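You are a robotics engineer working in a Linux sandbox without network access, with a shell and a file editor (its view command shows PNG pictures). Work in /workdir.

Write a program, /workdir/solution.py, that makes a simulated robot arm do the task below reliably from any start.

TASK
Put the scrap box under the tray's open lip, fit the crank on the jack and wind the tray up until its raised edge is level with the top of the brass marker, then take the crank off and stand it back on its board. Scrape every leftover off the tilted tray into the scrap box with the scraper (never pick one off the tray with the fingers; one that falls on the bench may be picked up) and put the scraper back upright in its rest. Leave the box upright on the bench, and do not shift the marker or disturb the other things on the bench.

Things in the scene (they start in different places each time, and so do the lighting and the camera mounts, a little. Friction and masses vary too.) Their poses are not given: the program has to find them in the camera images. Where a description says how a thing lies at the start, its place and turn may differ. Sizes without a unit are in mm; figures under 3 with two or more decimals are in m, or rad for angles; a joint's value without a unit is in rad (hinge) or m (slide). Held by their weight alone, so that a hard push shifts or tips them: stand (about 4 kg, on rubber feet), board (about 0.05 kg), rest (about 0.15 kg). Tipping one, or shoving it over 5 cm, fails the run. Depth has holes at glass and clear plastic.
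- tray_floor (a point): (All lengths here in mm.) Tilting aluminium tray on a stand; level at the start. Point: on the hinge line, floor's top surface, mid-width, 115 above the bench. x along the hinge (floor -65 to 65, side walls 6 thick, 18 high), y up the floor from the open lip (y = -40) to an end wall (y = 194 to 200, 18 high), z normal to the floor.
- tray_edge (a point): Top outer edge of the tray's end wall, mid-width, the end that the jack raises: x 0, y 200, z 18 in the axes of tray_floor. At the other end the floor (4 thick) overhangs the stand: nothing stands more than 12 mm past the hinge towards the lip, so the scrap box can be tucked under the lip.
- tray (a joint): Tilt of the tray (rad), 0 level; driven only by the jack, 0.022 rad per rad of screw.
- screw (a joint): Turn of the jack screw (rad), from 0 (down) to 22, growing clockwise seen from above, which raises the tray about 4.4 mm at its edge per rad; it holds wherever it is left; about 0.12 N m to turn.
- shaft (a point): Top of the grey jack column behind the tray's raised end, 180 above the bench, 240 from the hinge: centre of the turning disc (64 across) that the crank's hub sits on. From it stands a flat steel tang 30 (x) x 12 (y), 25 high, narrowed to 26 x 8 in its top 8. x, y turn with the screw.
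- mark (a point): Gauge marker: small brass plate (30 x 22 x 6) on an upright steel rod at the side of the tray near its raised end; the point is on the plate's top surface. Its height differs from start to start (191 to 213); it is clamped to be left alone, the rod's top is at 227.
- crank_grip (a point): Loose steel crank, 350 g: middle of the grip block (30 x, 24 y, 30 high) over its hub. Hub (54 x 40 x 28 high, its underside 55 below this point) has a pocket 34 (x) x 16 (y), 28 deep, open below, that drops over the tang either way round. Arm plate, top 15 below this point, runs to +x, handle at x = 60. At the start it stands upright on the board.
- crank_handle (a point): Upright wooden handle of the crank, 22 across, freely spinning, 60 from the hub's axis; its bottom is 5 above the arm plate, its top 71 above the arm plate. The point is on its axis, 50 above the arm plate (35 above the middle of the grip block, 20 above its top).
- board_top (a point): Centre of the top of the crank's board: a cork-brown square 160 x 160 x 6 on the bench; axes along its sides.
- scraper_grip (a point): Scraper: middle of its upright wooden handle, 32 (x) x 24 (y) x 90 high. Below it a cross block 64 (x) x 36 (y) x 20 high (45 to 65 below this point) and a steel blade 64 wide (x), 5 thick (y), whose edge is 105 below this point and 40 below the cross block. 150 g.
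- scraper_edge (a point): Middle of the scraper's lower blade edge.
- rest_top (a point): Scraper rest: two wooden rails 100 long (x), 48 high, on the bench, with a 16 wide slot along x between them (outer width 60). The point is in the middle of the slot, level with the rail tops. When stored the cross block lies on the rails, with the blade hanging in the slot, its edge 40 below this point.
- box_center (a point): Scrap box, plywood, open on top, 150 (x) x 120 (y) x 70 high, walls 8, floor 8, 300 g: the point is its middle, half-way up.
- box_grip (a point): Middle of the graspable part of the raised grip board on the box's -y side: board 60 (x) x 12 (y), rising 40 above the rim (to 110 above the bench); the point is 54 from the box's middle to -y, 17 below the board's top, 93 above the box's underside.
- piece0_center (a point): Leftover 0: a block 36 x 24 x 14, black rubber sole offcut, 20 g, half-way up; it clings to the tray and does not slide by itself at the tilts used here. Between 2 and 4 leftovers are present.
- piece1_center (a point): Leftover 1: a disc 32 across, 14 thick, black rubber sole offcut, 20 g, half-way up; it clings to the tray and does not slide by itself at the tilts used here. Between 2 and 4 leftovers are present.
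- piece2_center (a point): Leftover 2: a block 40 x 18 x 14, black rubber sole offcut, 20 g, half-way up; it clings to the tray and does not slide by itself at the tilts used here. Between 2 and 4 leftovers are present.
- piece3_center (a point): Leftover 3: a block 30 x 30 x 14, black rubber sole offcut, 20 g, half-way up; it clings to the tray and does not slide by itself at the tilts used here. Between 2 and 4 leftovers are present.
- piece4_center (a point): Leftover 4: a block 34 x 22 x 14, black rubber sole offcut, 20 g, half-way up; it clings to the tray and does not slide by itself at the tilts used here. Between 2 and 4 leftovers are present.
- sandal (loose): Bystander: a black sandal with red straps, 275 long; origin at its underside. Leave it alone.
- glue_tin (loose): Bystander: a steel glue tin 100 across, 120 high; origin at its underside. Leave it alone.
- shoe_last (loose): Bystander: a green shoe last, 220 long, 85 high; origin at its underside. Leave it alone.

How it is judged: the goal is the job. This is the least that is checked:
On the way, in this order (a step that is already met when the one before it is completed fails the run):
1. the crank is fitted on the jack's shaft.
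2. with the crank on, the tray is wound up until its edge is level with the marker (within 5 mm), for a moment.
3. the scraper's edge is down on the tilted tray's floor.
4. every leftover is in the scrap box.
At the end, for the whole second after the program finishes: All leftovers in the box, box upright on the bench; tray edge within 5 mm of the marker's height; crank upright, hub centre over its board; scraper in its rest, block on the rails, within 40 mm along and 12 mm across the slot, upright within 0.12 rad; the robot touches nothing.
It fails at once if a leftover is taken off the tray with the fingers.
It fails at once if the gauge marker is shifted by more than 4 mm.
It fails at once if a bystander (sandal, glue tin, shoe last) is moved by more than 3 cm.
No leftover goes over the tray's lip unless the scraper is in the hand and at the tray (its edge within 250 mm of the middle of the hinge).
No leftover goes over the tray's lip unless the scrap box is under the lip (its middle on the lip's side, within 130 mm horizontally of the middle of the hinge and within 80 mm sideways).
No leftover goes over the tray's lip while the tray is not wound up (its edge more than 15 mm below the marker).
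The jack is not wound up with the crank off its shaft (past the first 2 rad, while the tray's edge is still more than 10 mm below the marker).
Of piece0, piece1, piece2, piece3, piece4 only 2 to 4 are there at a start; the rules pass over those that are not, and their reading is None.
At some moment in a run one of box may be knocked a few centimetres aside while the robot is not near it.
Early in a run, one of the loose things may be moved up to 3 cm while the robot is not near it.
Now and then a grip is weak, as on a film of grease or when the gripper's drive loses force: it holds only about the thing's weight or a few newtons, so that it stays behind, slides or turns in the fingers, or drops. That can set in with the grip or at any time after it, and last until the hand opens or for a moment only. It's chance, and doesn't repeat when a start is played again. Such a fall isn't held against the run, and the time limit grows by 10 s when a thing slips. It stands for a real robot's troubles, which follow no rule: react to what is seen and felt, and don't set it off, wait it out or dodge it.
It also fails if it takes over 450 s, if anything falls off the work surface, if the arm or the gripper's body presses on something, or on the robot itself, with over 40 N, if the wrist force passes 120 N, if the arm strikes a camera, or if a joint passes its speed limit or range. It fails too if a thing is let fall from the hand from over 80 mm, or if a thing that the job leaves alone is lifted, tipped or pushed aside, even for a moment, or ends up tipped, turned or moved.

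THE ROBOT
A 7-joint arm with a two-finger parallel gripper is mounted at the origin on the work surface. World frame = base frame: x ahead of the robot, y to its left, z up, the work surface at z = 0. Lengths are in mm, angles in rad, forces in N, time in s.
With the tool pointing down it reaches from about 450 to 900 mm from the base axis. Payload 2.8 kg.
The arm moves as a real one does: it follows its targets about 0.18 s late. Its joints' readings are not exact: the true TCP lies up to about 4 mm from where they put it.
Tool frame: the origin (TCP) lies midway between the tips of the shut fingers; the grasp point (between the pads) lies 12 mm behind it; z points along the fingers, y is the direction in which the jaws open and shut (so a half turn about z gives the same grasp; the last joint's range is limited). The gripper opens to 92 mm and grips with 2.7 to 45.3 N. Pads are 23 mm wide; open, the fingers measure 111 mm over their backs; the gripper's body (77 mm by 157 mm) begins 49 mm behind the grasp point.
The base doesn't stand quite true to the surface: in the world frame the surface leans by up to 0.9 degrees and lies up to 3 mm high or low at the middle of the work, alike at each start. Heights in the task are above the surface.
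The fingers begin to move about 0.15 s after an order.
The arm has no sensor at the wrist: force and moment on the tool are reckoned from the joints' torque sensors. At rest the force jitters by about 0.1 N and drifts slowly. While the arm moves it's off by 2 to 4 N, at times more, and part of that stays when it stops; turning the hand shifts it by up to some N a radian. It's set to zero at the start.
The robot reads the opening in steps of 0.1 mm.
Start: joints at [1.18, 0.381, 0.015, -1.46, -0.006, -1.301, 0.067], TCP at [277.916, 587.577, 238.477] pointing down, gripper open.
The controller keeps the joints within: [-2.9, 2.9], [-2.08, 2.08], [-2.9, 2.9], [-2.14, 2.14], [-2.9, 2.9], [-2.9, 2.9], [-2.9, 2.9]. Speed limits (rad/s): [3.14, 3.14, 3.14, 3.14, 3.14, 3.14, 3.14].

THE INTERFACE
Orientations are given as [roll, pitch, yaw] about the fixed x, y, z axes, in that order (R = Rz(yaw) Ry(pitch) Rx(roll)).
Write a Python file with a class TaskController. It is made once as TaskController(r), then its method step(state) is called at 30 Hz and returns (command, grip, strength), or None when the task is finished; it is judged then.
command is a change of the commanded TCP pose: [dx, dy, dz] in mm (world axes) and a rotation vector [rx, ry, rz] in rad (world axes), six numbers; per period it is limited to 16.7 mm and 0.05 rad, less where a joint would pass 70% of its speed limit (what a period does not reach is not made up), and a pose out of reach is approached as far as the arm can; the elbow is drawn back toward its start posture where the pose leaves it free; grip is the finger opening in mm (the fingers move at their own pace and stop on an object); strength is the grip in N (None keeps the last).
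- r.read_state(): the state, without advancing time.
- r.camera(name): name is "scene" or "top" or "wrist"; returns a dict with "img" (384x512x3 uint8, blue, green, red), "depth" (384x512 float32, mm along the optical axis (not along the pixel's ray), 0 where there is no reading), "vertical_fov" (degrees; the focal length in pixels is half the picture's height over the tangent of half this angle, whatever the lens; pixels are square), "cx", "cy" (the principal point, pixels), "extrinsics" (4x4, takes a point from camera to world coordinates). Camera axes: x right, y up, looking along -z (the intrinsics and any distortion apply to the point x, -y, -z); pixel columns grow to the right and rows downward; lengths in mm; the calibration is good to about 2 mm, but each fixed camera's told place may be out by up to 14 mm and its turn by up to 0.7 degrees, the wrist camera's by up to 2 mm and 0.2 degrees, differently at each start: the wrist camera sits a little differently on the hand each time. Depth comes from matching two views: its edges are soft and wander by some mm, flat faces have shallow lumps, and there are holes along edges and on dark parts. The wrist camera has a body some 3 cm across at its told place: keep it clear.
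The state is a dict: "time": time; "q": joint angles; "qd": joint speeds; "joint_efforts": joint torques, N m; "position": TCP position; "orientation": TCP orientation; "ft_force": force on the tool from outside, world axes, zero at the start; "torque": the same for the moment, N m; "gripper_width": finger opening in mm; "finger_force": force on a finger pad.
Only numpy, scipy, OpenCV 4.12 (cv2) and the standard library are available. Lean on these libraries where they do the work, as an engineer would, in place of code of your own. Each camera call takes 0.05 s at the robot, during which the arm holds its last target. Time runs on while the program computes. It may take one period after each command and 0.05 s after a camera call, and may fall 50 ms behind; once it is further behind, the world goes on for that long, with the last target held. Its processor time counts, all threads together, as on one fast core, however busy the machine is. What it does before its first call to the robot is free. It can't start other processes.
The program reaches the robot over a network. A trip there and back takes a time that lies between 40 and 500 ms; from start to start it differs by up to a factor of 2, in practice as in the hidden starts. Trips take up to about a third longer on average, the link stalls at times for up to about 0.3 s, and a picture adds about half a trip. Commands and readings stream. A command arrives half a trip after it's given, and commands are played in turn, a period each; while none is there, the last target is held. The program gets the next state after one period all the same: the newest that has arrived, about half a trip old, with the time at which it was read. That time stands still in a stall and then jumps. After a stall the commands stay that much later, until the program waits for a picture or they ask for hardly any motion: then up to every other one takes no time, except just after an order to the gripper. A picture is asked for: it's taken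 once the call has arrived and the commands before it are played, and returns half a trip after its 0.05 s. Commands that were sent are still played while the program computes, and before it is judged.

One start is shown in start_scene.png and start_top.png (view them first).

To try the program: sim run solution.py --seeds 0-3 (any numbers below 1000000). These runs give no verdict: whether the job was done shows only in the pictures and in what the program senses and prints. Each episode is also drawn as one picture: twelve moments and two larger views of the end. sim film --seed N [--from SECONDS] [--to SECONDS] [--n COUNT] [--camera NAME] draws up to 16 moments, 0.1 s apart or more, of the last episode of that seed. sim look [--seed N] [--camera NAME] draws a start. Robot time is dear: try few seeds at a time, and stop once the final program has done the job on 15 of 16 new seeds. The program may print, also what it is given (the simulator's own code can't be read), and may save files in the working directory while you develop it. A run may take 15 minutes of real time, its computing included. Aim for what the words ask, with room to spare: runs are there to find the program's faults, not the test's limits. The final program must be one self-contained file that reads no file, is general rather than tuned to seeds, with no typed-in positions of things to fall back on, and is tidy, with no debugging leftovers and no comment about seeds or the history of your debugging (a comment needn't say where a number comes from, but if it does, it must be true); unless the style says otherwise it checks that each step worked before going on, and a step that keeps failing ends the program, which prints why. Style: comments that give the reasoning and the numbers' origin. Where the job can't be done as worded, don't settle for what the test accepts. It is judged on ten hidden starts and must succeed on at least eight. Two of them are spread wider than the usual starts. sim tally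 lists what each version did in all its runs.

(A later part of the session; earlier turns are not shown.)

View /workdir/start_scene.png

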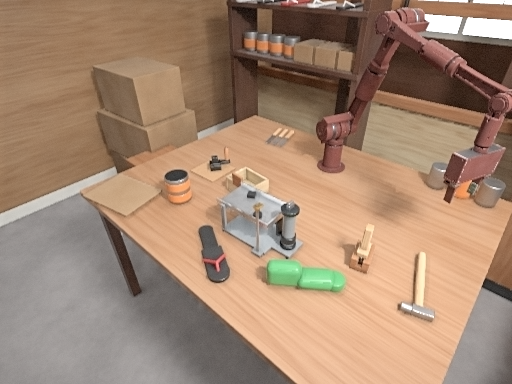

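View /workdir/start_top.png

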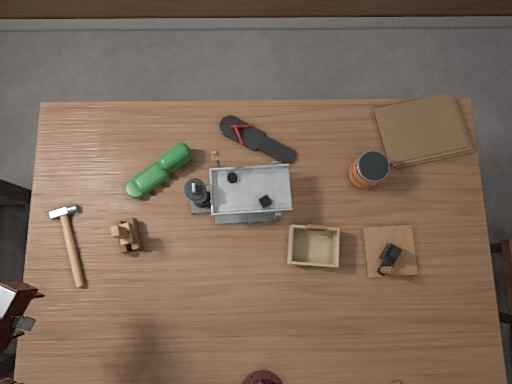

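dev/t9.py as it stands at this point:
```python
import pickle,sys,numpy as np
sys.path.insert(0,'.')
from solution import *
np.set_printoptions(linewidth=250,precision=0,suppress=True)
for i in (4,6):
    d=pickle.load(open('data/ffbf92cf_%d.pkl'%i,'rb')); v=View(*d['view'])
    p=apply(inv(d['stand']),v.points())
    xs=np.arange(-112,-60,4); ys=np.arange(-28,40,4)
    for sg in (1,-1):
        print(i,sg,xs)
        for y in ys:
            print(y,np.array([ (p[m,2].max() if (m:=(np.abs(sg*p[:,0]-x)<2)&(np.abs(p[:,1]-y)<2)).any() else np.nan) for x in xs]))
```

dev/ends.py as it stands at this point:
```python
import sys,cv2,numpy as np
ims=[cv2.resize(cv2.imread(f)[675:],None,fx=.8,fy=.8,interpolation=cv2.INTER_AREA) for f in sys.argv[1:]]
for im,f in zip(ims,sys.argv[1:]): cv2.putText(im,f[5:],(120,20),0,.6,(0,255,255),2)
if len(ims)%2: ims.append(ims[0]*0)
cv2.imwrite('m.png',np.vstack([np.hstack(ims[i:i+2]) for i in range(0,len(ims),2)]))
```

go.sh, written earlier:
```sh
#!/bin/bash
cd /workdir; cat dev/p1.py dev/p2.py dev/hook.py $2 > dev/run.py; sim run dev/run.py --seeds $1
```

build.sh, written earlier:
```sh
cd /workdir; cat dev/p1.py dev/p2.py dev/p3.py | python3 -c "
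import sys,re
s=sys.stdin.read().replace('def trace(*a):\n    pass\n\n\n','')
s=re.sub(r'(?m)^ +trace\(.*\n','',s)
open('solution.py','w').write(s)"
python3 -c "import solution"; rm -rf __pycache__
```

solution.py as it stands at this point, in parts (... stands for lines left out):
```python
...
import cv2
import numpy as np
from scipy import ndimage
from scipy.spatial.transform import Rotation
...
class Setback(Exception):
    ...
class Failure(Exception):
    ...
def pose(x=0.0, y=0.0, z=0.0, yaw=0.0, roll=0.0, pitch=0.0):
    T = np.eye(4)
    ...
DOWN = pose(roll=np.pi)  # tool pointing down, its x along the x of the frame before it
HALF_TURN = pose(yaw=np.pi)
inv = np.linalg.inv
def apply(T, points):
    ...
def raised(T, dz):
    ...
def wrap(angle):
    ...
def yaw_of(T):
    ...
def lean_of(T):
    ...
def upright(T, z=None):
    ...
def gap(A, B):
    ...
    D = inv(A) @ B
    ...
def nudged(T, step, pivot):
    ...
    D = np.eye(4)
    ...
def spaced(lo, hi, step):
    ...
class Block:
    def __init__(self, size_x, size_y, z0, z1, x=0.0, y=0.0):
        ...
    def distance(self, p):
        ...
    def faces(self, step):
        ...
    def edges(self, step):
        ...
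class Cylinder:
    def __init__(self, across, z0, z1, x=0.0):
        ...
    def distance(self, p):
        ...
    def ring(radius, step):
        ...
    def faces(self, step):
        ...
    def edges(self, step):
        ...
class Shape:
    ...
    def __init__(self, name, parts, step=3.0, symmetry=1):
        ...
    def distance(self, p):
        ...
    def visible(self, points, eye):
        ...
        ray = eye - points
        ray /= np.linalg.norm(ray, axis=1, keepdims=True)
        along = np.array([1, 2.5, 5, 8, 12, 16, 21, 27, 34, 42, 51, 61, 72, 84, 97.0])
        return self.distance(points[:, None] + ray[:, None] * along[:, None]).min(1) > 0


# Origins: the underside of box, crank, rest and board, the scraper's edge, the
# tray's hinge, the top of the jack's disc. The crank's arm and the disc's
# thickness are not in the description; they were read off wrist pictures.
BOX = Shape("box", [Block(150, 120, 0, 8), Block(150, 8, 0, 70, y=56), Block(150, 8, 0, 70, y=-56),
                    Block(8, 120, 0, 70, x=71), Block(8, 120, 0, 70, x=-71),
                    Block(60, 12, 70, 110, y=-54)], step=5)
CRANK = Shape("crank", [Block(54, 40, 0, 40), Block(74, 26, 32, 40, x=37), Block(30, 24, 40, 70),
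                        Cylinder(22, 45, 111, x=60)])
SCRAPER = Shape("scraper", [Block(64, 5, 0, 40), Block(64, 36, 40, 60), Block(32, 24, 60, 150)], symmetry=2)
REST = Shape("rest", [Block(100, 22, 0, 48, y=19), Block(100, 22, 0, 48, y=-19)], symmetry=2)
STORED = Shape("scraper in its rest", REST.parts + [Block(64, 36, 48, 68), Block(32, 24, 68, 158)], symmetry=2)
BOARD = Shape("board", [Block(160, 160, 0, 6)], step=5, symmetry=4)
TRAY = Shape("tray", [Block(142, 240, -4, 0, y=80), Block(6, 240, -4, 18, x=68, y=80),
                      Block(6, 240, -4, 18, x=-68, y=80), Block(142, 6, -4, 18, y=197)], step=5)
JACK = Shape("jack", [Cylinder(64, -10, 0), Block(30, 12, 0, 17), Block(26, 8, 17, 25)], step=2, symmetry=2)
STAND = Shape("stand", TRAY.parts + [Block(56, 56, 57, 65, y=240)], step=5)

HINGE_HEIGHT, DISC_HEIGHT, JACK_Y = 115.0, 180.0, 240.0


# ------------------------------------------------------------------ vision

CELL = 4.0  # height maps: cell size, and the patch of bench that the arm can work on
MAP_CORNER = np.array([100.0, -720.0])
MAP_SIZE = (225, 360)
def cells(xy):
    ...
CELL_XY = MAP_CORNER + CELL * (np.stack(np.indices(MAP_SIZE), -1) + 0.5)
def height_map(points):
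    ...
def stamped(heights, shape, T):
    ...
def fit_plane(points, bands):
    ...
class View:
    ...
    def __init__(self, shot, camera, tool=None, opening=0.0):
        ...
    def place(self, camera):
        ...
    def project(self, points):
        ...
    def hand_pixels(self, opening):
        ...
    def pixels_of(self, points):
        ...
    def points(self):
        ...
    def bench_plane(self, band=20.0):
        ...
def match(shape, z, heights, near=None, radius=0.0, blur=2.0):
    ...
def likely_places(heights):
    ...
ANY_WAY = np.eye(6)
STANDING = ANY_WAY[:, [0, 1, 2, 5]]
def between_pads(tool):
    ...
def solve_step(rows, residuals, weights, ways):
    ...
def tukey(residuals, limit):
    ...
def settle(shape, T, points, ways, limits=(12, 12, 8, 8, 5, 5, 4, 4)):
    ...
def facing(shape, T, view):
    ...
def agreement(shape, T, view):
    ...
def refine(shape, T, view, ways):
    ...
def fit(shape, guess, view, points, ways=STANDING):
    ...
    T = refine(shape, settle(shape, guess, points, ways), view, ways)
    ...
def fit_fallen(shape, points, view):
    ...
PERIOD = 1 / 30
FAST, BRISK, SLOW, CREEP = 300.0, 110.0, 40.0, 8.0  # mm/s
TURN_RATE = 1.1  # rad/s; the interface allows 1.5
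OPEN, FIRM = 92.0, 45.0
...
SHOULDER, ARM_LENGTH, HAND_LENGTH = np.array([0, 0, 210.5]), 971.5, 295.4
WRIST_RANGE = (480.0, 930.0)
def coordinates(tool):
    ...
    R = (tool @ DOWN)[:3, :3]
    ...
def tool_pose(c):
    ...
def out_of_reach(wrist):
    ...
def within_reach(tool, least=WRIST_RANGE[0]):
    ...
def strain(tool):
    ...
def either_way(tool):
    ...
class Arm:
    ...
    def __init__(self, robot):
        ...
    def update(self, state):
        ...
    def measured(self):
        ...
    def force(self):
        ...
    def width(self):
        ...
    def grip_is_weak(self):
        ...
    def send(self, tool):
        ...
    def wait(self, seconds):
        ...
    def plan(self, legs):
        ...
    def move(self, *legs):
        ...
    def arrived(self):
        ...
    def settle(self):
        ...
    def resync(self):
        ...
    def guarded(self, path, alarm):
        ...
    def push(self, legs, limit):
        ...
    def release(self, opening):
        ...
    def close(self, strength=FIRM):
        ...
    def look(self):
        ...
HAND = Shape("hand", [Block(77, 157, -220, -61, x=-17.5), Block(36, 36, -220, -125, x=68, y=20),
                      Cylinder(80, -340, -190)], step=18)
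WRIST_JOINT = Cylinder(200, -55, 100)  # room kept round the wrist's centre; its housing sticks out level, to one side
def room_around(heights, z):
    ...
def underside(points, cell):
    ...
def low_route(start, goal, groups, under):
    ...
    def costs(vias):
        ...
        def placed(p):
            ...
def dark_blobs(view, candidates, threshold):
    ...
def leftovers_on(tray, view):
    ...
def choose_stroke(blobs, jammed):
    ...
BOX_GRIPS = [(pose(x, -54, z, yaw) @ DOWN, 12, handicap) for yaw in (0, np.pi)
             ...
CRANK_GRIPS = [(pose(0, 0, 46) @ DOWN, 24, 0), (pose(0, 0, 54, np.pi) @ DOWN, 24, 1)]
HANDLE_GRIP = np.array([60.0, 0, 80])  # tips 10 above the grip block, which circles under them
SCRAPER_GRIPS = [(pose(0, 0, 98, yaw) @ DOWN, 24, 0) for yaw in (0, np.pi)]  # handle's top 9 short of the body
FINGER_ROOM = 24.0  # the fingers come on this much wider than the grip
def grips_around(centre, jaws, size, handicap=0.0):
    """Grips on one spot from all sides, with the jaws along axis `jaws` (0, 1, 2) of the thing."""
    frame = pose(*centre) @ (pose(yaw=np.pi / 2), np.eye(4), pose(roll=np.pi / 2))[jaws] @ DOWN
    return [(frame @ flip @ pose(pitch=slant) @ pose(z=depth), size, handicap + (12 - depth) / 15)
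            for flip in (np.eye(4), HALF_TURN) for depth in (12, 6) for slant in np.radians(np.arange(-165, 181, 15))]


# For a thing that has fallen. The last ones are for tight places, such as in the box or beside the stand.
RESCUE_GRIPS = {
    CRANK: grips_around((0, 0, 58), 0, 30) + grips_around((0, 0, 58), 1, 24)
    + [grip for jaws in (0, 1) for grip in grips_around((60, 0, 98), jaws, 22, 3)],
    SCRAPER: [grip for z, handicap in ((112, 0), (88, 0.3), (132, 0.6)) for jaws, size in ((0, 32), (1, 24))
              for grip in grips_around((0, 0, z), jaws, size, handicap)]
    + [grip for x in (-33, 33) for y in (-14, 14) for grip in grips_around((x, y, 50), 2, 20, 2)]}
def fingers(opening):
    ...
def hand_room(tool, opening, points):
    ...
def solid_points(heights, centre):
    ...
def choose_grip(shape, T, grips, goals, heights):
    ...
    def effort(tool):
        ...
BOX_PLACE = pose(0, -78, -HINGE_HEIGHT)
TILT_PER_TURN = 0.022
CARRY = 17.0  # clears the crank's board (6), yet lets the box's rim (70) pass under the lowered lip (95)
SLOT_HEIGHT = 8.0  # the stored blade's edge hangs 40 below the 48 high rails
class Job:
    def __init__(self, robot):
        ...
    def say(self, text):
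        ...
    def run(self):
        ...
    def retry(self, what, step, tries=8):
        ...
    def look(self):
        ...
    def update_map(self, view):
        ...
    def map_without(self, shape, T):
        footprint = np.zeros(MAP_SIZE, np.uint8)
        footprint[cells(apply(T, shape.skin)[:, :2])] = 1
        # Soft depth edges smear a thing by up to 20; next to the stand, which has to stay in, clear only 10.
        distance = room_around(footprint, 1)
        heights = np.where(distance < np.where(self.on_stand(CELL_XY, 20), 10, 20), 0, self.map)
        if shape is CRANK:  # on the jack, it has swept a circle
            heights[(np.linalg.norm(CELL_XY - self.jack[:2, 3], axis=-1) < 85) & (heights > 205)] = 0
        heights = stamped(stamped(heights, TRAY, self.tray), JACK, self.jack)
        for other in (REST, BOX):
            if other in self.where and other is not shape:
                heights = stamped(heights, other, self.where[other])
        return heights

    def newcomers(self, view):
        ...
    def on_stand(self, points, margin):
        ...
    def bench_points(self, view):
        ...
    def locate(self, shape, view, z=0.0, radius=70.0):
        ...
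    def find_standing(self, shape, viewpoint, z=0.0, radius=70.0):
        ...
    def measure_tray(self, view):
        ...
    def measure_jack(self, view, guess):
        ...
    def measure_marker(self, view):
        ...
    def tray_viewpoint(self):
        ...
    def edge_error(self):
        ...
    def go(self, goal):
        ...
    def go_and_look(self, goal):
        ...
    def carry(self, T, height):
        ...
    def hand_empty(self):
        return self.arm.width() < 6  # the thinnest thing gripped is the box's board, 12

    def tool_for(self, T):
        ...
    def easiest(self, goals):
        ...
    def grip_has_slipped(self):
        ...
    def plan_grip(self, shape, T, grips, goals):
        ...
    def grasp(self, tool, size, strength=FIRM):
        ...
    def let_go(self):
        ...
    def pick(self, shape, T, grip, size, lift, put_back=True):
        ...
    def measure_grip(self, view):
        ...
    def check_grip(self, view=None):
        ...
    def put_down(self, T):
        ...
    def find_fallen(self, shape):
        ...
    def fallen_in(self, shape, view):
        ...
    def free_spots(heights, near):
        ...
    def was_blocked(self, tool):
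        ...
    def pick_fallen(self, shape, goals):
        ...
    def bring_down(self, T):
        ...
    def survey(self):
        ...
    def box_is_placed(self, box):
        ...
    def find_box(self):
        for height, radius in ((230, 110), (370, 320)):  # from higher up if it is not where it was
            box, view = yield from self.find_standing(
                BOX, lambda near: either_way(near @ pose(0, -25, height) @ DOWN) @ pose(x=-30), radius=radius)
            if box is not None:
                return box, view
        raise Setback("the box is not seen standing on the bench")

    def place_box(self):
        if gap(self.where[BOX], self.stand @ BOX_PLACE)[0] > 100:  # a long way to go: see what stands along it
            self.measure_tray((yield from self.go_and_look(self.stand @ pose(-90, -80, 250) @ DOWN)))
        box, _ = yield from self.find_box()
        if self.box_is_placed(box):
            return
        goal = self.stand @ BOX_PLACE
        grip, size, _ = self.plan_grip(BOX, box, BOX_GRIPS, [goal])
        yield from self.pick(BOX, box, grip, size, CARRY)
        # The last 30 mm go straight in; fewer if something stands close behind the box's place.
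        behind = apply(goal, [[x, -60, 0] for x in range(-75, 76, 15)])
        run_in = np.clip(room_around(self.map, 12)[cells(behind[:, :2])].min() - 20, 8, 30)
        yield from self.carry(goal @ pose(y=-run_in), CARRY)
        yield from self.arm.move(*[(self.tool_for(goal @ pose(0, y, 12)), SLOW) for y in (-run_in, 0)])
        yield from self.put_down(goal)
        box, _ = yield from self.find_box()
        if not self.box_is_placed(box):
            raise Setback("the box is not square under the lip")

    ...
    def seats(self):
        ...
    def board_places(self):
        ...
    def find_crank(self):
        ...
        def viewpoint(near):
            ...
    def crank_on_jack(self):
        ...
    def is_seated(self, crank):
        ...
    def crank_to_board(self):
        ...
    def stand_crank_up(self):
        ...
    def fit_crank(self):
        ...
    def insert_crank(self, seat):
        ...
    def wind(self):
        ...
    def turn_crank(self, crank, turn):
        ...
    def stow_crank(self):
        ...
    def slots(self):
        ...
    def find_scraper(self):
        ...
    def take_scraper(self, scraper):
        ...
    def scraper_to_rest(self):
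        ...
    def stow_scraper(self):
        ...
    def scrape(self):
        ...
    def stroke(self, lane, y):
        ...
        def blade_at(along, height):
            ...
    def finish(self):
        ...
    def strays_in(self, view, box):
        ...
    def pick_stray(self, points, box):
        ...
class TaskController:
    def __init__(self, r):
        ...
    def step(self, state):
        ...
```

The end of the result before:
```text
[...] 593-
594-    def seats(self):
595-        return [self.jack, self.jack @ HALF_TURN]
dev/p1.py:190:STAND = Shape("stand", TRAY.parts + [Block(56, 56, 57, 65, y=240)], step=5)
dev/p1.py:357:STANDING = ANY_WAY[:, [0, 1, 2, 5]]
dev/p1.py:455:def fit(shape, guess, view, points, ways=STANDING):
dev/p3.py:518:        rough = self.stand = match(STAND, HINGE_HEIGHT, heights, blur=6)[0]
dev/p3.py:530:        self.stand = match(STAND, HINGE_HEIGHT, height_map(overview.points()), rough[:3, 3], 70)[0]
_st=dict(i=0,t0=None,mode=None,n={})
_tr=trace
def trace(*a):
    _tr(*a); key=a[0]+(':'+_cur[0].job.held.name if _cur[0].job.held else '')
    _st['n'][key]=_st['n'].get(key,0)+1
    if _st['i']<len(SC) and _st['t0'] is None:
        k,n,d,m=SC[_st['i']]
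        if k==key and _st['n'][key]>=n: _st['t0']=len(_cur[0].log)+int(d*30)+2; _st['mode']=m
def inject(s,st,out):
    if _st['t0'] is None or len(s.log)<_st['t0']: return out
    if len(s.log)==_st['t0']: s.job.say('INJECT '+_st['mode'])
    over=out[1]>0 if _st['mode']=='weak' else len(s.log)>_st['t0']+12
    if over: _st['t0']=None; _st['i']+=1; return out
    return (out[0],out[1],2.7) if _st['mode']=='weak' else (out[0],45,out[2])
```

```bash
cd /workdir && python3 - <<'E'
import re
p=open('dev/p1.py').read()
p=p.replace('''# tray's hinge, the top of the jack's disc. The crank's arm and the disc's
# thickness are not in the description; they were read off wrist pictures.''','''# tray's hinge, the top of the jack's disc. The crank's arm, the disc's thickness and
# the hinge's posts are not in the description; they were read off wrist pictures.''')
p=p.replace('''STAND = Shape("stand", TRAY''','''POSTS = Shape("hinge posts", [Block(12, 22, -115, 13, x=x) for x in (-77, 77)])
STAND = Shape("stand", TRAY''')
open('dev/p1.py','w').write(p)
p=open('dev/p3.py').read()
a='''        heights = stamped(stamped(heights, TRAY, self.tray), JACK, self.jack)
'''
assert a in p
p=p.replace(a,'''        for fixture, place in ((TRAY, self.tray), (POSTS, self.stand), (JACK, self.jack)):
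            heights = stamped(heights, fixture, place)
''')
a='''        goal = self.stand @ BOX_PLACE
        grip, size, _ = self.plan_grip(BOX, box, BOX_GRIPS, [goal])
'''
assert a in p
p=p.replace(a,'''        if not self.box_can_be_lifted(box, self.map_without(BOX, box)):
            yield from self.drag_box(box)
            box, _ = yield from self.find_box()
        goal = self.stand @ BOX_PLACE
        grip, size, _ = self.plan_grip(BOX, box, BOX_GRIPS, [goal])
''')
a='''    def place_box(self):
'''
p=p.replace(a,'''    def box_can_be_lifted(self, box, heights):
        """Whether its grip board has a finger's room (20) all round, and the arm can take it from there to the lip."""
        board = apply(box, BOX.skin[BOX.skin[:, 2] > 100])
        return (room_around(heights, 80)[cells(board[:, :2])].min() > 20
                and choose_grip(BOX, box, BOX_GRIPS, [self.stand @ BOX_PLACE], heights) is not None)

    def drag_box(self, box):
        """Slide a box that has been knocked up against something into the open, by one of its walls.

        Held there it would hang askew, so it stays on the bench. With no better place in reach it is left alone.
        """
        heights = self.map_without(BOX, box)
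        room = room_around(heights, 12)
        if BOARD not in self.where:  # too low to show in the map; the crank stands about at its middle
            room = np.minimum(room, np.linalg.norm(CELL_XY - self.where[CRANK][:2, 3], axis=-1) - 95)
        else:
            room = np.minimum(room, room_around(height_map(apply(self.where[BOARD], BOARD.skin)) > 0, 1))
        footprint = apply(box, BOX.skin[BOX.skin[:, 2] < 1])[:, :2]

        def crowding(shift):
            return sum(np.mean(np.maximum(25 - room[cells(footprint + k * shift)], 0) ** 2) for k in (0.3, 0.6, 1))

        shifts = [length * np.array([np.cos(a), np.sin(a)]) for length in (40, 70) for a in np.arange(16) * np.pi / 8]
        for shift in sorted(shifts, key=crowding)[:10]:
            place = pose(*shift) @ box
            if crowding(shift) > crowding(0 * shift) + 1 or not self.box_can_be_lifted(place, heights):
                continue
            choice = choose_grip(BOX, box, WALL_GRIPS, [place], heights)
            if choice is not None:
                self.say("no good hold on the box where it stands; sliding it clear")
                trace("drag", box, shift, choice[0], crowding(shift), crowding(0 * shift))
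                grip, size, _ = choice
                yield from self.grasp(box @ grip, size)
                yield from self.arm.push([(raised(place @ grip, 1), SLOW)], 10)
                self.where[BOX], self.map = self.arm.target @ inv(grip), heights
                yield from self.let_go()
                return

    def place_box(self):
''')
a='''# For a thing that has fallen.'''
p=p.replace(a,'''# To slide the box: the top 20 of any wall but the grip board's.
WALL_GRIPS = [grip for x, y, jaws in ((-71, -25, 0), (-71, 25, 0), (71, -25, 0), (71, 25, 0), (-35, 56, 1), (35, 56, 1))
              for grip in grips_around((x, y, 62), jaws, 8)]
'''+a)
p=p.replace("# the thinnest thing gripped is the box's board, 12","# the thinnest thing gripped is the box's wall, 8")
open('dev/p3.py','w').write(p)
E
bash dev/build.sh; awk 'length>120' solution.py
cat > dev/t9.py <<'E'
import pickle,sys,time,numpy as np
sys.path.insert(0,'.')
from solution import *
np.set_printoptions(linewidth=250,precision=2,suppress=True)
d=pickle.load(open('data/ffbf92cf_6.pkl','rb')); v=View(*d['view'])
j=Job(None); j.stand,j.tray,j.jack,j.map=d['stand'],d['tray'],d['jack'],d['map']
j.where={s:d['where'][s.name] for s in (BOX,CRANK,STORED)}
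j.update_map(v); j.say=print
def g(tool,size,strength=0):
    print('   grasp',(inv(B)@tool)[:3,3],'lean %.2f strain %.2f'%(lean_of(tool@DOWN),strain(tool))); return; yield
j.grasp=g
class A:
    def push(s,legs,l): print('   to',legs[0][0][:3,3]); s.target=legs[0][0]; return; yield
j.arm=A(); j.let_go=lambda: iter(())
B0=j.where[BOX]; m0=j.map_without(BOX,B0)
for dx,dy,yaw in [(0,0,0),(-33,-6,0),(-10,0,0),(-5,40,-.3),(-5,80,-.3),(-90,0,0),(10,-40,0),(-70,0,-1.5),(-90,0,3.1),(-20,0,3.1)]:
    B=pose(dx,dy)@B0@pose(yaw=yaw); j.where[BOX]=B; j.map=stamped(m0,BOX,B)
    t=time.time(); ok=j.box_can_be_lifted(B,j.map_without(BOX,B)); print(dx,dy,yaw,B[:2,3],ok,round(time.time()-t,2))
    if not ok:
        t=time.time(); list(j.drag_box(B)); print('   ',j.where[BOX][:2,3]-B[:2,3],round(time.time()-t,2))
E
python3 dev/t9.py
```

```text
0 0 0 [449.78 -65.04] False 0.0
no good hold on the box where it stands; sliding it clear
   grasp [-71.    28.11  50.41] lean 0.26 strain 0.42
   to [ 365.99 -140.14   50.45]
    [-70.   0.] 0.11
-33 -6 0 [416.78 -71.04] True 0.03
-10 0 0 [439.78 -65.04] False 0.0
no good hold on the box where it stands; sliding it clear
   grasp [-71.    31.    51.61] lean 0.52 strain 0.34
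   to [ 358.48 -113.92   51.65]
    [-64.67  26.79] 0.14
-5 40 -0.3 [444.78 -25.04] False 0.0
no good hold on the box where it stands; sliding it clear
   grasp [-71.    31.    51.61] lean 0.52 strain 0.34
   to [336.53 -92.41  51.65]
    [-70.   0.] 0.15
-5 80 -0.3 [444.78  14.96] False 0.0
no good hold on the box where it stands; sliding it clear
   grasp [-71.   28.   56.8] lean 0.52 strain 0.34
   to [344.84 -25.94  56.84]
    [-64.67  26.79] 0.19
-90 0 0 [359.78 -65.04] True 0.03
10 -40 0 [ 459.78 -105.04] False 0.0
no good hold on the box where it stands; sliding it clear
   grasp [-71.    28.11  50.41] lean 0.26 strain 0.42
   to [ 375.99 -180.14   50.45]
    [-70.   0.] 0.13
-70 0 -1.5 [379.78 -65.04] True 0.03
-90 0 3.1 [359.78 -65.04] False 0.01
    [0. 0.] 0.12
-20 0 3.1 [429.78 -65.04] False 0.01
    [0. 0.] 0.13
```

```bash
cd /workdir && grep -h "top box" data/*.txt dev/tops.txt | awk '{print $5,$6,$11}' | sort -u | tr -d '<>' | sort -k3 -n | column -c 200; head -5 dev/tops.txt
```

```text
14: c3d53568
15: 9e309a29
16: 9d25461e
17: eb5a06e2
18: ff50d55a
bash: column: command not found
```

```bash
cd /workdir && cat dev/snap.py; ls data | grep -v _ | head -80 | tr '\n' ' '; grep -h "top box" data/*.txt | awk '{print $5,$6,$11}' | sort -u | tr -d '<>' | sort -k3 -n | paste - - - -; cat dev/t8.py | head -40
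```

```text
import pickle,zlib,numpy as np
class TaskController:
    def __init__(s,r): s.r=r
    def step(s,st):
        c=s.r.camera('top'); n='%08x'%zlib.crc32(str(c['extrinsics']).encode()); pickle.dump(c,open('/workdir/data/top_%s.pkl'%n,'wb')); print(n)
001f91c5.pkl 001f91c5.txt 1211d213.pkl 1211d213.txt 2a180156.txt 30b30af7.pkl 30b30af7.txt 42b400fa.txt 48fe5b0e.pkl 48fe5b0e.txt 4e8b45d0.txt 5c64c70f.pkl 5c64c70f.txt 5fb92bb5.pkl 5fb92bb5.txt 7a3f38ce.txt 858e65c9.pkl 858e65c9.txt 88f1b9b1.pkl 88f1b9b1.txt b5d20c7a.txt cc6ffff7.pkl cc6ffff7.txt e31430c4.pkl e31430c4.txt ebc82cd6.pkl ebc82cd6.txt ed2654eb.pkl ed2654eb.txt f9696e24.pkl f9696e24.txt ffbf92cf.pkl ffbf92cf.txt 402.0 646.0 0.262	486.0 678.0 0.393	394.0 -102.0 1.309	374.0 -34.0 1.440
402.0 -78.0 1.440	410.0 30.0 1.440	414.0 -90.0 1.440	418.0 118.0 1.440
438.0 74.0 1.440	390.0 30.0 1.571	398.0 114.0 1.571	398.0 14.0 1.571
406.0 -30.0 1.571	410.0 130.0 1.571	418.0 70.0 1.702	426.0 78.0 1.702
434.0 58.0 1.702	450.0 -158.0 1.702	394.0 -126.0 1.833	414.0 -86.0 1.833
422.0 162.0 1.833			
import sys,pickle,time,glob
exec(open('dev/p1.py').read()+open('dev/p2.py').read()+open('dev/p3.py').read())
np.set_printoptions(precision=2,suppress=True,linewidth=200)
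def load(n,i):
    d=pickle.load(open('data/%s_%d.pkl'%(n,i),'rb')); j=Job(None); j.arm.state=dict(time=0,gripper_width=24)
    pad=lambda m: m if m is None or m.shape==MAP_SIZE else np.pad(m,((15,0),(0,0)))
    j.stand,j.tray,j.jack,j.map,j.background=d['stand'],d['tray'],d['jack'],pad(d['map']),pad(d['bg'])
    j.where={s:d['where'][s.name] for s in (BOX,CRANK,SCRAPER,REST,STORED,BOARD) if s.name in d['where']}
    return j,View(*d['view'])
ims=[]
def trace(*a): print(a[1][:5],a[2][:2,3],a[3],end='; ')
for l in open('dev/tops.txt'):
    sd,n=l.split(); c=pickle.load(open('data/top_%s.pkl'%n,'rb')); v=View(c,np.array(c['extrinsics'])); j=Job(None)
    k=v.bench_plane(40); P=v.points(); P[:,2]-=P[:,:2]@k[:2]+k[2]; H=height_map(P[P[:,2]<228])
    j.stand,c=match(STAND,115,H,blur=6); print(sd,j.stand[:2,3],'%.2f %.2f'%(yaw_of(j.stand),c),end=' '); H[j.on_stand(CELL_XY,20)]=0; F=likely_places(H); print()
    im=v.img.copy()
    for s,T,co in [(STAND,j.stand,(255,0,0)),(BOX,F[BOX][0],(0,255,0)),(CRANK,F[CRANK][0],(0,255,255)),(STORED,F[STORED][0],(255,0,255))]:
        for u in v.project(apply(T,s.edge))[0].astype(int): cv2.circle(im,tuple(u),0,co)
    ims.append(cv2.putText(im[100:320,60:460].copy(),sd,(3,18),0,.6,(255,255,255),2))
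cv2.imwrite('m.png',np.vstack([np.hstack(ims[i:i+5]) for i in range(0,40,5)]))
```

```bash
cd /workdir && python3 - <<'E'
p=open('dev/p3.py').read()
a=p[p.index("        room = room_around(heights, 12)\n        if BOARD"):p.index("            place = pose(*shift) @ box\n")]
p=p.replace(a,'''        # The crank's board is too low to show in the map; the crank stands about at its middle.
        board = self.where.get(BOARD, self.where[CRANK])
        room = np.minimum(room_around(heights, 12), np.linalg.norm(CELL_XY - board[:2, 3], axis=-1) - 95)
        footprint = apply(box, BOX.skin[BOX.skin[:, 2] < 1])[:, :2]

        def crowding(shift):
            return sum(np.mean(np.maximum(25 - room[cells(footprint + k * shift)], 0) ** 2) for k in (0.3, 0.6, 1))

        def cost(shift):  # best of all is a place where the hand can take the grip board upright
            return crowding(shift) + 0.3 * out_of_reach(apply(box, [0, -54, 82 + HAND_LENGTH]) + [*shift, 0])

        shifts = [length * np.array([np.cos(a), np.sin(a)]) for length in (40, 70) for a in np.arange(16) * np.pi / 8]
        for shift in sorted(shifts, key=cost):
''')
open('dev/p3.py','w').write(p)
E
bash dev/build.sh; awk 'length>120' solution.py; python3 dev/t9.py
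cat > dev/t10.py <<'E'
import pickle,sys,time,numpy as np
sys.path.insert(0,'.')
from solution import *
np.set_printoptions(linewidth=250,precision=1,suppress=True)
tot=dict(n=0,drag=0,fail=0)
for l in open('dev/tops.txt'):
    sd,n=l.split(); c=pickle.load(open('data/top_%s.pkl'%n,'rb')); v=View(c,np.array(c['extrinsics'])); j=Job(None)
    k=v.bench_plane(40); P=v.points(); P[:,2]-=P[:,:2]@k[:2]+k[2]; P=P[P[:,2]<228]; H=height_map(P)
    j.stand,c=match(STAND,115,H,blur=6); j.tray=j.stand; j.jack=j.stand@pose(0,240,65); H[j.on_stand(CELL_XY,20)]=0; F=likely_places(H)
    j.where={s:F[s][0] for s in F}; j.map=np.nan_to_num(height_map(P[P[:,2]>15])); j.say=lambda t:None
    def g(tool,size,strength=0): G.append((lean_of(tool@DOWN))); return; yield
    j.grasp=g
    class A:
        def push(s,legs,l): s.target=legs[0][0]; return; yield
    j.arm=A(); j.let_go=lambda: iter(())
    B0=j.where[BOX]
    if abs(yaw_of(B0)-1.57)>.6: B0=B0@HALF_TURN; print('flip',end=' ')
    m0=j.map_without(BOX,B0); out=''
    for a in np.arange(8)*np.pi/4:
        for L in range(70,-1,-5):
            B=pose(L*np.cos(a),L*np.sin(a))@B0
            x,y,_=apply(inv(j.stand),apply(B,BOX.skin)).T
            if not ((np.abs(x)<80)&(y>-12)&(y<280)).any(): break
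        j.where[BOX]=B; j.map=stamped(m0,BOX,B); G=[]; tot['n']+=1
        if j.box_can_be_lifted(B,j.map_without(BOX,B)): out+=' .'; continue
        t=time.time(); list(j.drag_box(B))
        if G: out+=' %s%.1f'%((j.where[BOX]-B)[:2,3].round(),G[0]); tot['drag']+=1
        else:
            out+=' FAIL%s%s(%.1fs)'%(B[:2,3],'' if choose_grip(BOX,B,BOX_GRIPS,[j.stand@BOX_PLACE],j.map_without(BOX,B)) is None else 'butgrip',time.time()-t); tot['fail']+=1
    print(sd,B0[:2,3],out,flush=True)
print(tot)
E
python3 dev/t10.py
```

```text
0 0 0 [449.78 -65.04] False 0.0
no good hold on the box where it stands; sliding it clear
   grasp [-71.    28.11  50.41] lean 0.26 strain 0.42
   to [ 386.49 -189.64   50.45]
    [-49.5 -49.5] 0.13
-33 -6 0 [416.78 -71.04] True 0.03
-10 0 0 [439.78 -65.04] False 0.0
no good hold on the box where it stands; sliding it clear
   grasp [-71.    28.11  50.41] lean 0.26 strain 0.43
   to [ 376.49 -189.64   50.45]
    [-49.5 -49.5] 0.13
-5 40 -0.3 [444.78 -25.04] False 0.0
no good hold on the box where it stands; sliding it clear
   grasp [71.   28.11 50.41] lean 0.26 strain 0.42
   to [374.75  98.01  50.45]
    [-49.5  49.5] 0.11
-5 80 -0.3 [444.78  14.96] False 0.0
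no good hold on the box where it stands; sliding it clear
   grasp [71.   28.11 50.41] lean 0.26 strain 0.42
   to [374.75 138.01  50.45]
    [-49.5  49.5] 0.12
-90 0 0 [359.78 -65.04] True 0.03
10 -40 0 [ 459.78 -105.04] False 0.0
no good hold on the box where it stands; sliding it clear
   grasp [-71.    28.11  50.41] lean 0.26 strain 0.42
   to [ 375.99 -180.14   50.45]
    [-70.   0.] 0.13
-70 0 -1.5 [379.78 -65.04] True 0.03
-90 0 3.1 [359.78 -65.04] False 0.01
    [0. 0.] 0.38
-20 0 3.1 [429.78 -65.04] False 0.01
    [0. 0.] 0.22
14: [434.  58.]  [-65.  27.]0.3 [-65.  27.]0.3 . . . . . [-65.  27.]0.3
Traceback (most recent call last):
  File "/workdir/dev/t10.py", line 7, in <module>
    sd,n=l.split(); c=pickle.load(open('data/top_%s.pkl'%n,'rb')); v=View(c,np.array(c['extrinsics'])); j=Job(None)
                                  ~~~~^^^^^^^^^^^^^^^^^^^^^^^^^^
FileNotFoundError: [Errno 2] No such file or directory: 'data/top_9e309a29.pkl'
```

```bash
cd /workdir && ls data/top_* | wc -l; sed -i "s|^for l in open('dev/tops.txt'):|import glob\nfor l in [f[9:13]+' '+f[9:17] for f in sorted(glob.glob('data/top_*.pkl'))]:|" dev/t10.py; python3 dev/t10.py
```

```text
20
a630 [414.  -6.]  [-49.  49.]0.3 . . . . . . [-65. -27.]0.3
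a643 [ 402. -126.]  . . . . . . . .
b455 [398. -78.]  [-70.   0.]0.3 . . . . . . .
b492 [402.  22.]  [-49.  49.]0.3 [-37.  15.]0.3 . . . . . [-49.  49.]0.3
bac1 [374. -34.]  [-27.  65.]0.3 [-28.  28.]0.3 . . . . . [-49. -49.]0.3
c2b1 [378. 122.]  [-49.  49.]0.3 [-40.   0.]0.3 . . . . . .
c3d5 [434.  58.]  [-65.  27.]0.3 [-65.  27.]0.3 . . . . . [-65.  27.]0.3
d631 [398. -94.]  [-27.  65.]0.3 [-37.  15.]0.3 . . . . . [-65. -27.]0.3
d9ac [434.  22.]  [-65.  27.]0.3 [-49.  49.]0.3 . . . . . [-70.   0.]0.3
flip dbed [398. -90.]  [-49. -49.]0.3 [-37.  15.]0.3 . . . . . [-65. -27.]0.3
e20e [442. -14.]  [-49.  49.]0.3 [-49.  49.]0.3 . . . . . [-65.  27.]0.3
e49f [394. -10.]  [-28.  28.]0.3 . . . . . . .
e8bc [438.  74.]  . . [28. 28.]0.3 . . . . .
eb5a [378. -26.]  [-27.  65.]0.3 [-27.  65.]0.3 . . . . . [-49. -49.]0.3
ee8f [ 374. -146.]  [-65. -27.]0.3 [-49. -49.]0.3 . . . . . .
ef67 [418.  14.]  [-65.  27.]0.3 [-49.  49.]0.3 . . . . . [-65.  27.]0.3
ef8e [386. -62.]  [-27. -65.]0.3 [-15. -37.]0.3 . . . . . [-49. -49.]0.3
f875 [414. -90.]  [-70.   0.]0.3 [-49.  49.]0.3 . . . . . [-70.   0.]0.3
fd8f [430.  26.]  [-65.  27.]0.3 [-65.  27.]0.3 . . . . . .
ff50 [430. 110.]  . [-65.  27.]0.3 . . . . . .
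{'n': 160, 'drag': 45, 'fail': 0}
```

```bash
cd /workdir && dev/go.sh 100; head -40 $(ls -t data/*.txt | head -1)
```

```text
seed 100: ran (216.57 s, 8.53 s of it while the program computed)
  peaks (forces smoothed over 0.04 s; joint_speed as a share of its limit): {'wrist_N': 11.12, 'joint_speed': 0.45}
  printed:
    data ffbf92cf
     15.5 s  4 leftovers on the tray
     15.5 s  done: survey the bench
     22.4 s  no good hold on the box where it stands; sliding it clear
     54.2 s  done: put the box under the lip
     77.2 s  done: fit the crank
     78.6 s  the tray's edge is -79.1 mm from the marker (212.3)
    104.2 s  the tray's edge is +0.0 mm from the marker (212.3)
    104.2 s  done: wind the tray up
    110.4 s  the grip feels weak; gripping again
    125.6 s  done: put the crank back
    196.6 s  done: scrape the tray
    209.1 s  done: put the scraper back
    215.0 s  the tray is bare, its edge -0.6 mm from the marker
    215.0 s  done: check tray, box and bench
    215.0 s  the job is done
seed 100 drawn, picture: /workdir/pics/film_112_100.png
1 run
  0.0   #0 top box <414.0 -86.0 0.0 | 0.000 0.000 1.833> [0.31 0.95 0.96]
  0.0   #0 top scraper in its rest <482.0 390.0 0.0 | 0.000 0.000 0.131> [0.16 0.5  0.69]
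  0.0   #0 top crank <386.0 -342.0 6.0 | 0.000 0.000 0.000> [0.17 0.55 0.63]
  7.9   #1 tray  <588.0 -34.5 114.8 | 0.000 0.001 -0.149> 0.93
 11.2   #2 jack  <621.6 207.1 179.7 | 0.000 0.000 -0.152> 0.99
 11.2   #2 mark 477 [211.12 211.92 212.73]
 15.5   #3 jack  <623.8 205.9 179.3 | 0.000 0.000 2.997> 0.99
 15.5   #3 mark 0 None
 15.5   #3 tray  <588.6 -33.4 114.8 | 0.000 0.000 -0.149> 0.93
 15.5   #3 cam [ 0.44 -1.22  0.  ] <0.0 0.0 1.1 | -0.005 0.002 -0.000> [ 3.48 15.24 -0.  ]
 15.5 ** 4 leftovers on the tray
 15.5 ** done: survey the bench
 18.5   #4 tray  <589.2 -33.4 114.3 | 0.001 0.002 -0.148> 0.92
 20.8   #5 locate box <449.8 -65.0 -1.0 | 0.000 0.000 1.766> 0.98
 22.4   #6 locate box <449.8 -64.4 -0.9 | 0.000 0.000 1.767> 0.98
 22.4   #6 choose box 0.78 <0.0 -54.0 82.0 | 3.142 0.000 0.000> 12 <577.6 -110.5 -0.7 | 0.000 0.000 -0.148>
 22.4   #6 choose box 0.64 <-71.0 28.1 50.4 | -3.142 0.262 -1.571> 8 <400.3 -113.9 -0.9 | 0.000 0.000 1.767>
 22.4 ** no good hold on the box where it stands; sliding it clear
 22.4   #6 drag <449.8 -64.4 -0.9 | 0.000 0.000 1.767> [-49.5 -49.5] <-71.0 28.1 50.4 | -3.142 0.262 -1.571> 0.20 55.54
 28.2   #6 close 7.75 45.00 [-2.01  1.49  4.15]
 34.9   #7 locate box <400.4 -113.6 -1.1 | 0.000 0.000 1.764> 0.99
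 34.9   #7 choose box 0.78 <0.0 -54.0 82.0 | 3.142 0.000 0.000> 12 <577.6 -110.5 -0.7 | 0.000 0.000 -0.148>
 41.8   #7 close 11.75 45.00 [1.84 1.82 2.18]
 43.3   #8 grip box <-0.1 -0.0 -1.0 | -0.000 -0.000 0.000> 1.00
 43.3   #8 costs [ 257.64 1429.88]
 43.3   #8 route [([ 453.4, -103.2,   97.9,    1.8]), ([ 459.9, -111.3,   97.9,    1.8]), ([ 485.6, -155.7,   97.9,    1.2]), ([ 522.2, -202.3,   97.9,    0.4]), ([ 565.2, -193.6,   99.3,   -0.1])]
 47.5   #9 grip box <-0.1 -0.0 -1.2 | -0.000 -0.003 0.000> 1.00
 54.2   #10 locate box <577.8 -110.7 -1.7 | 0.000 0.000 -0.150> 0.97
 54.2 ** done: put the box under the lip
 56.6   #11 locate crank <391.6 -328.0 2.8 | 0.000 0.000 0.069> 0.92
 56.6   #11 board  <390.0 -330.0 0.0 | 0.000 0.000 0.000> 0.17
 56.6   #11 choose crank 0.42 <0.0 0.0 46.0 | 3.142 0.000 0.000> 24 <622.7 206.5 179.5 | 0.000 0.000 -0.149>
 56.6   #11 choose crank 0.42 <0.0 0.0 46.0 | 3.142 0.000 0.000> 24 <622.7 206.5 179.5 | 0.000 0.000 -0.149>
 60.8   #11 close 23.75 45.00 [-3.45  1.5   2.07]
 62.3   #12 grip crank <-1.2 0.0 -0.7 | 0.000 0.025 -0.000> 0.99
 62.3   #12 costs [5913.45 5814.98]
 62.3   #12 route [([ 391.6, -328. ,   65.8,    0.1]), ([ 406.4, -192.7,  171.6,    0.1]), ([476.2, 133.3, 228.4,   0. ]), ([486.5, 200.5, 267.3,   0.1]), ([622.7, 206.5, 271.9,  -0.1])]
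 68.0   #13 grip crank <-2.8 0.0 -1.4 | 0.000 0.056 -0.000> 1.00
 74.1   #13 insert -0.27 [-3.32  2.09  6.77]
 77.2   #14 onjack  <0.3 0.4 -0.1 | 0.011 -0.008 0.001> 0.97
```

```bash
cd /workdir && bash dev/build.sh && sim run solution.py --seeds 104-107 2>&1 | tee final_b.txt; python3 dev/ends.py pics/film_112_100.png pics/film_*_10[4567].png
```

View /workdir/m.png

```text
seed 104: ran (206.17 s, 9.56 s of it while the program computed)
  peaks (forces smoothed over 0.04 s; joint_speed as a share of its limit): {'wrist_N': 8.29, 'joint_speed': 0.5}
  printed:
     16.1 s  3 leftovers on the tray
     16.1 s  done: survey the bench
     44.4 s  setback while trying to put the box under the lip: the box is not square under the lip
     62.5 s  done: put the box under the lip
     86.4 s  done: fit the crank
     87.8 s  the tray's edge is -66.3 mm from the marker (200.1)
    111.6 s  the tray's edge is +0.3 mm from the marker (200.1)
    111.6 s  done: wind the tray up
    131.8 s  done: put the crank back
    188.1 s  done: scrape the tray
    200.2 s  done: put the scraper back
    204.6 s  the tray is bare, its edge -0.4 mm from the marker
    204.6 s  done: check tray, box and bench
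    204.6 s  the job is done
seed 105: ran (200.41 s, 8.95 s of it while the program computed)
  peaks (forces smoothed over 0.04 s; joint_speed as a share of its limit): {'wrist_N': 16.74, 'joint_speed': 0.39}
  printed:
     16.0 s  4 leftovers on the tray
     16.0 s  done: survey the bench
     39.0 s  done: put the box under the lip
     60.2 s  done: fit the crank
     61.5 s  the tray's edge is -66.6 mm from the marker (200.0)
     84.4 s  the tray's edge is +0.3 mm from the marker (200.1)
     84.4 s  done: wind the tray up
    107.6 s  done: put the crank back
    182.3 s  done: scrape the tray
    194.3 s  done: put the scraper back
    198.8 s  the tray is bare, its edge -0.2 mm from the marker
    198.8 s  done: check tray, box and bench
    198.8 s  the job is done
seed 106: ran (227.12 s, 9.57 s of it while the program computed)
  peaks (forces smoothed over 0.04 s; joint_speed as a share of its limit): {'wrist_N': 15.53, 'joint_speed': 0.46}
  printed:
     16.6 s  4 leftovers on the tray
     16.6 s  done: survey the bench
     44.2 s  done: put the box under the lip
     66.7 s  done: fit the crank
     68.1 s  the tray's edge is -79.0 mm from the marker (212.1)
     94.0 s  the tray's edge is -0.2 mm from the marker (212.2)
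     94.0 s  done: wind the tray up
    112.5 s  done: put the crank back
    143.0 s  setback while trying to scrape the tray: the scraper slipped as it was lifted
    206.5 s  done: scrape the tray
    219.2 s  done: put the scraper back
    225.6 s  the tray is bare, its edge -0.3 mm from the marker
    225.6 s  done: check tray, box and bench
    225.6 s  the job is done
seed 107: ran (193.01 s, 8.15 s of it while the program computed)
  peaks (forces smoothed over 0.04 s; joint_speed as a share of its limit): {'wrist_N': 19.08, 'joint_speed': 0.46}
  printed:
     16.3 s  3 leftovers on the tray
     16.3 s  done: survey the bench
     31.6 s  the grip feels weak; gripping again
     47.1 s  done: put the box under the lip
     70.3 s  done: fit the crank
     71.7 s  the tray's edge is -69.3 mm from the marker (202.8)
     95.2 s  the tray's edge is +0.3 mm from the marker (202.8)
     95.2 s  done: wind the tray up
    117.0 s  done: put the crank back
    174.3 s  done: scrape the tray
    186.9 s  done: put the scraper back
    191.4 s  the tray is bare, its edge +0.3 mm from the marker
    191.4 s  done: check tray, box and bench
    191.4 s  the job is done
seed 104 drawn, picture: /workdir/pics/film_116_104.png
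seed 105 drawn, picture: /workdir/pics/film_116_105.png
seed 106 drawn, picture: /workdir/pics/film_116_106.png
seed 107 drawn, picture: /workdir/pics/film_116_107.png
4 run
```

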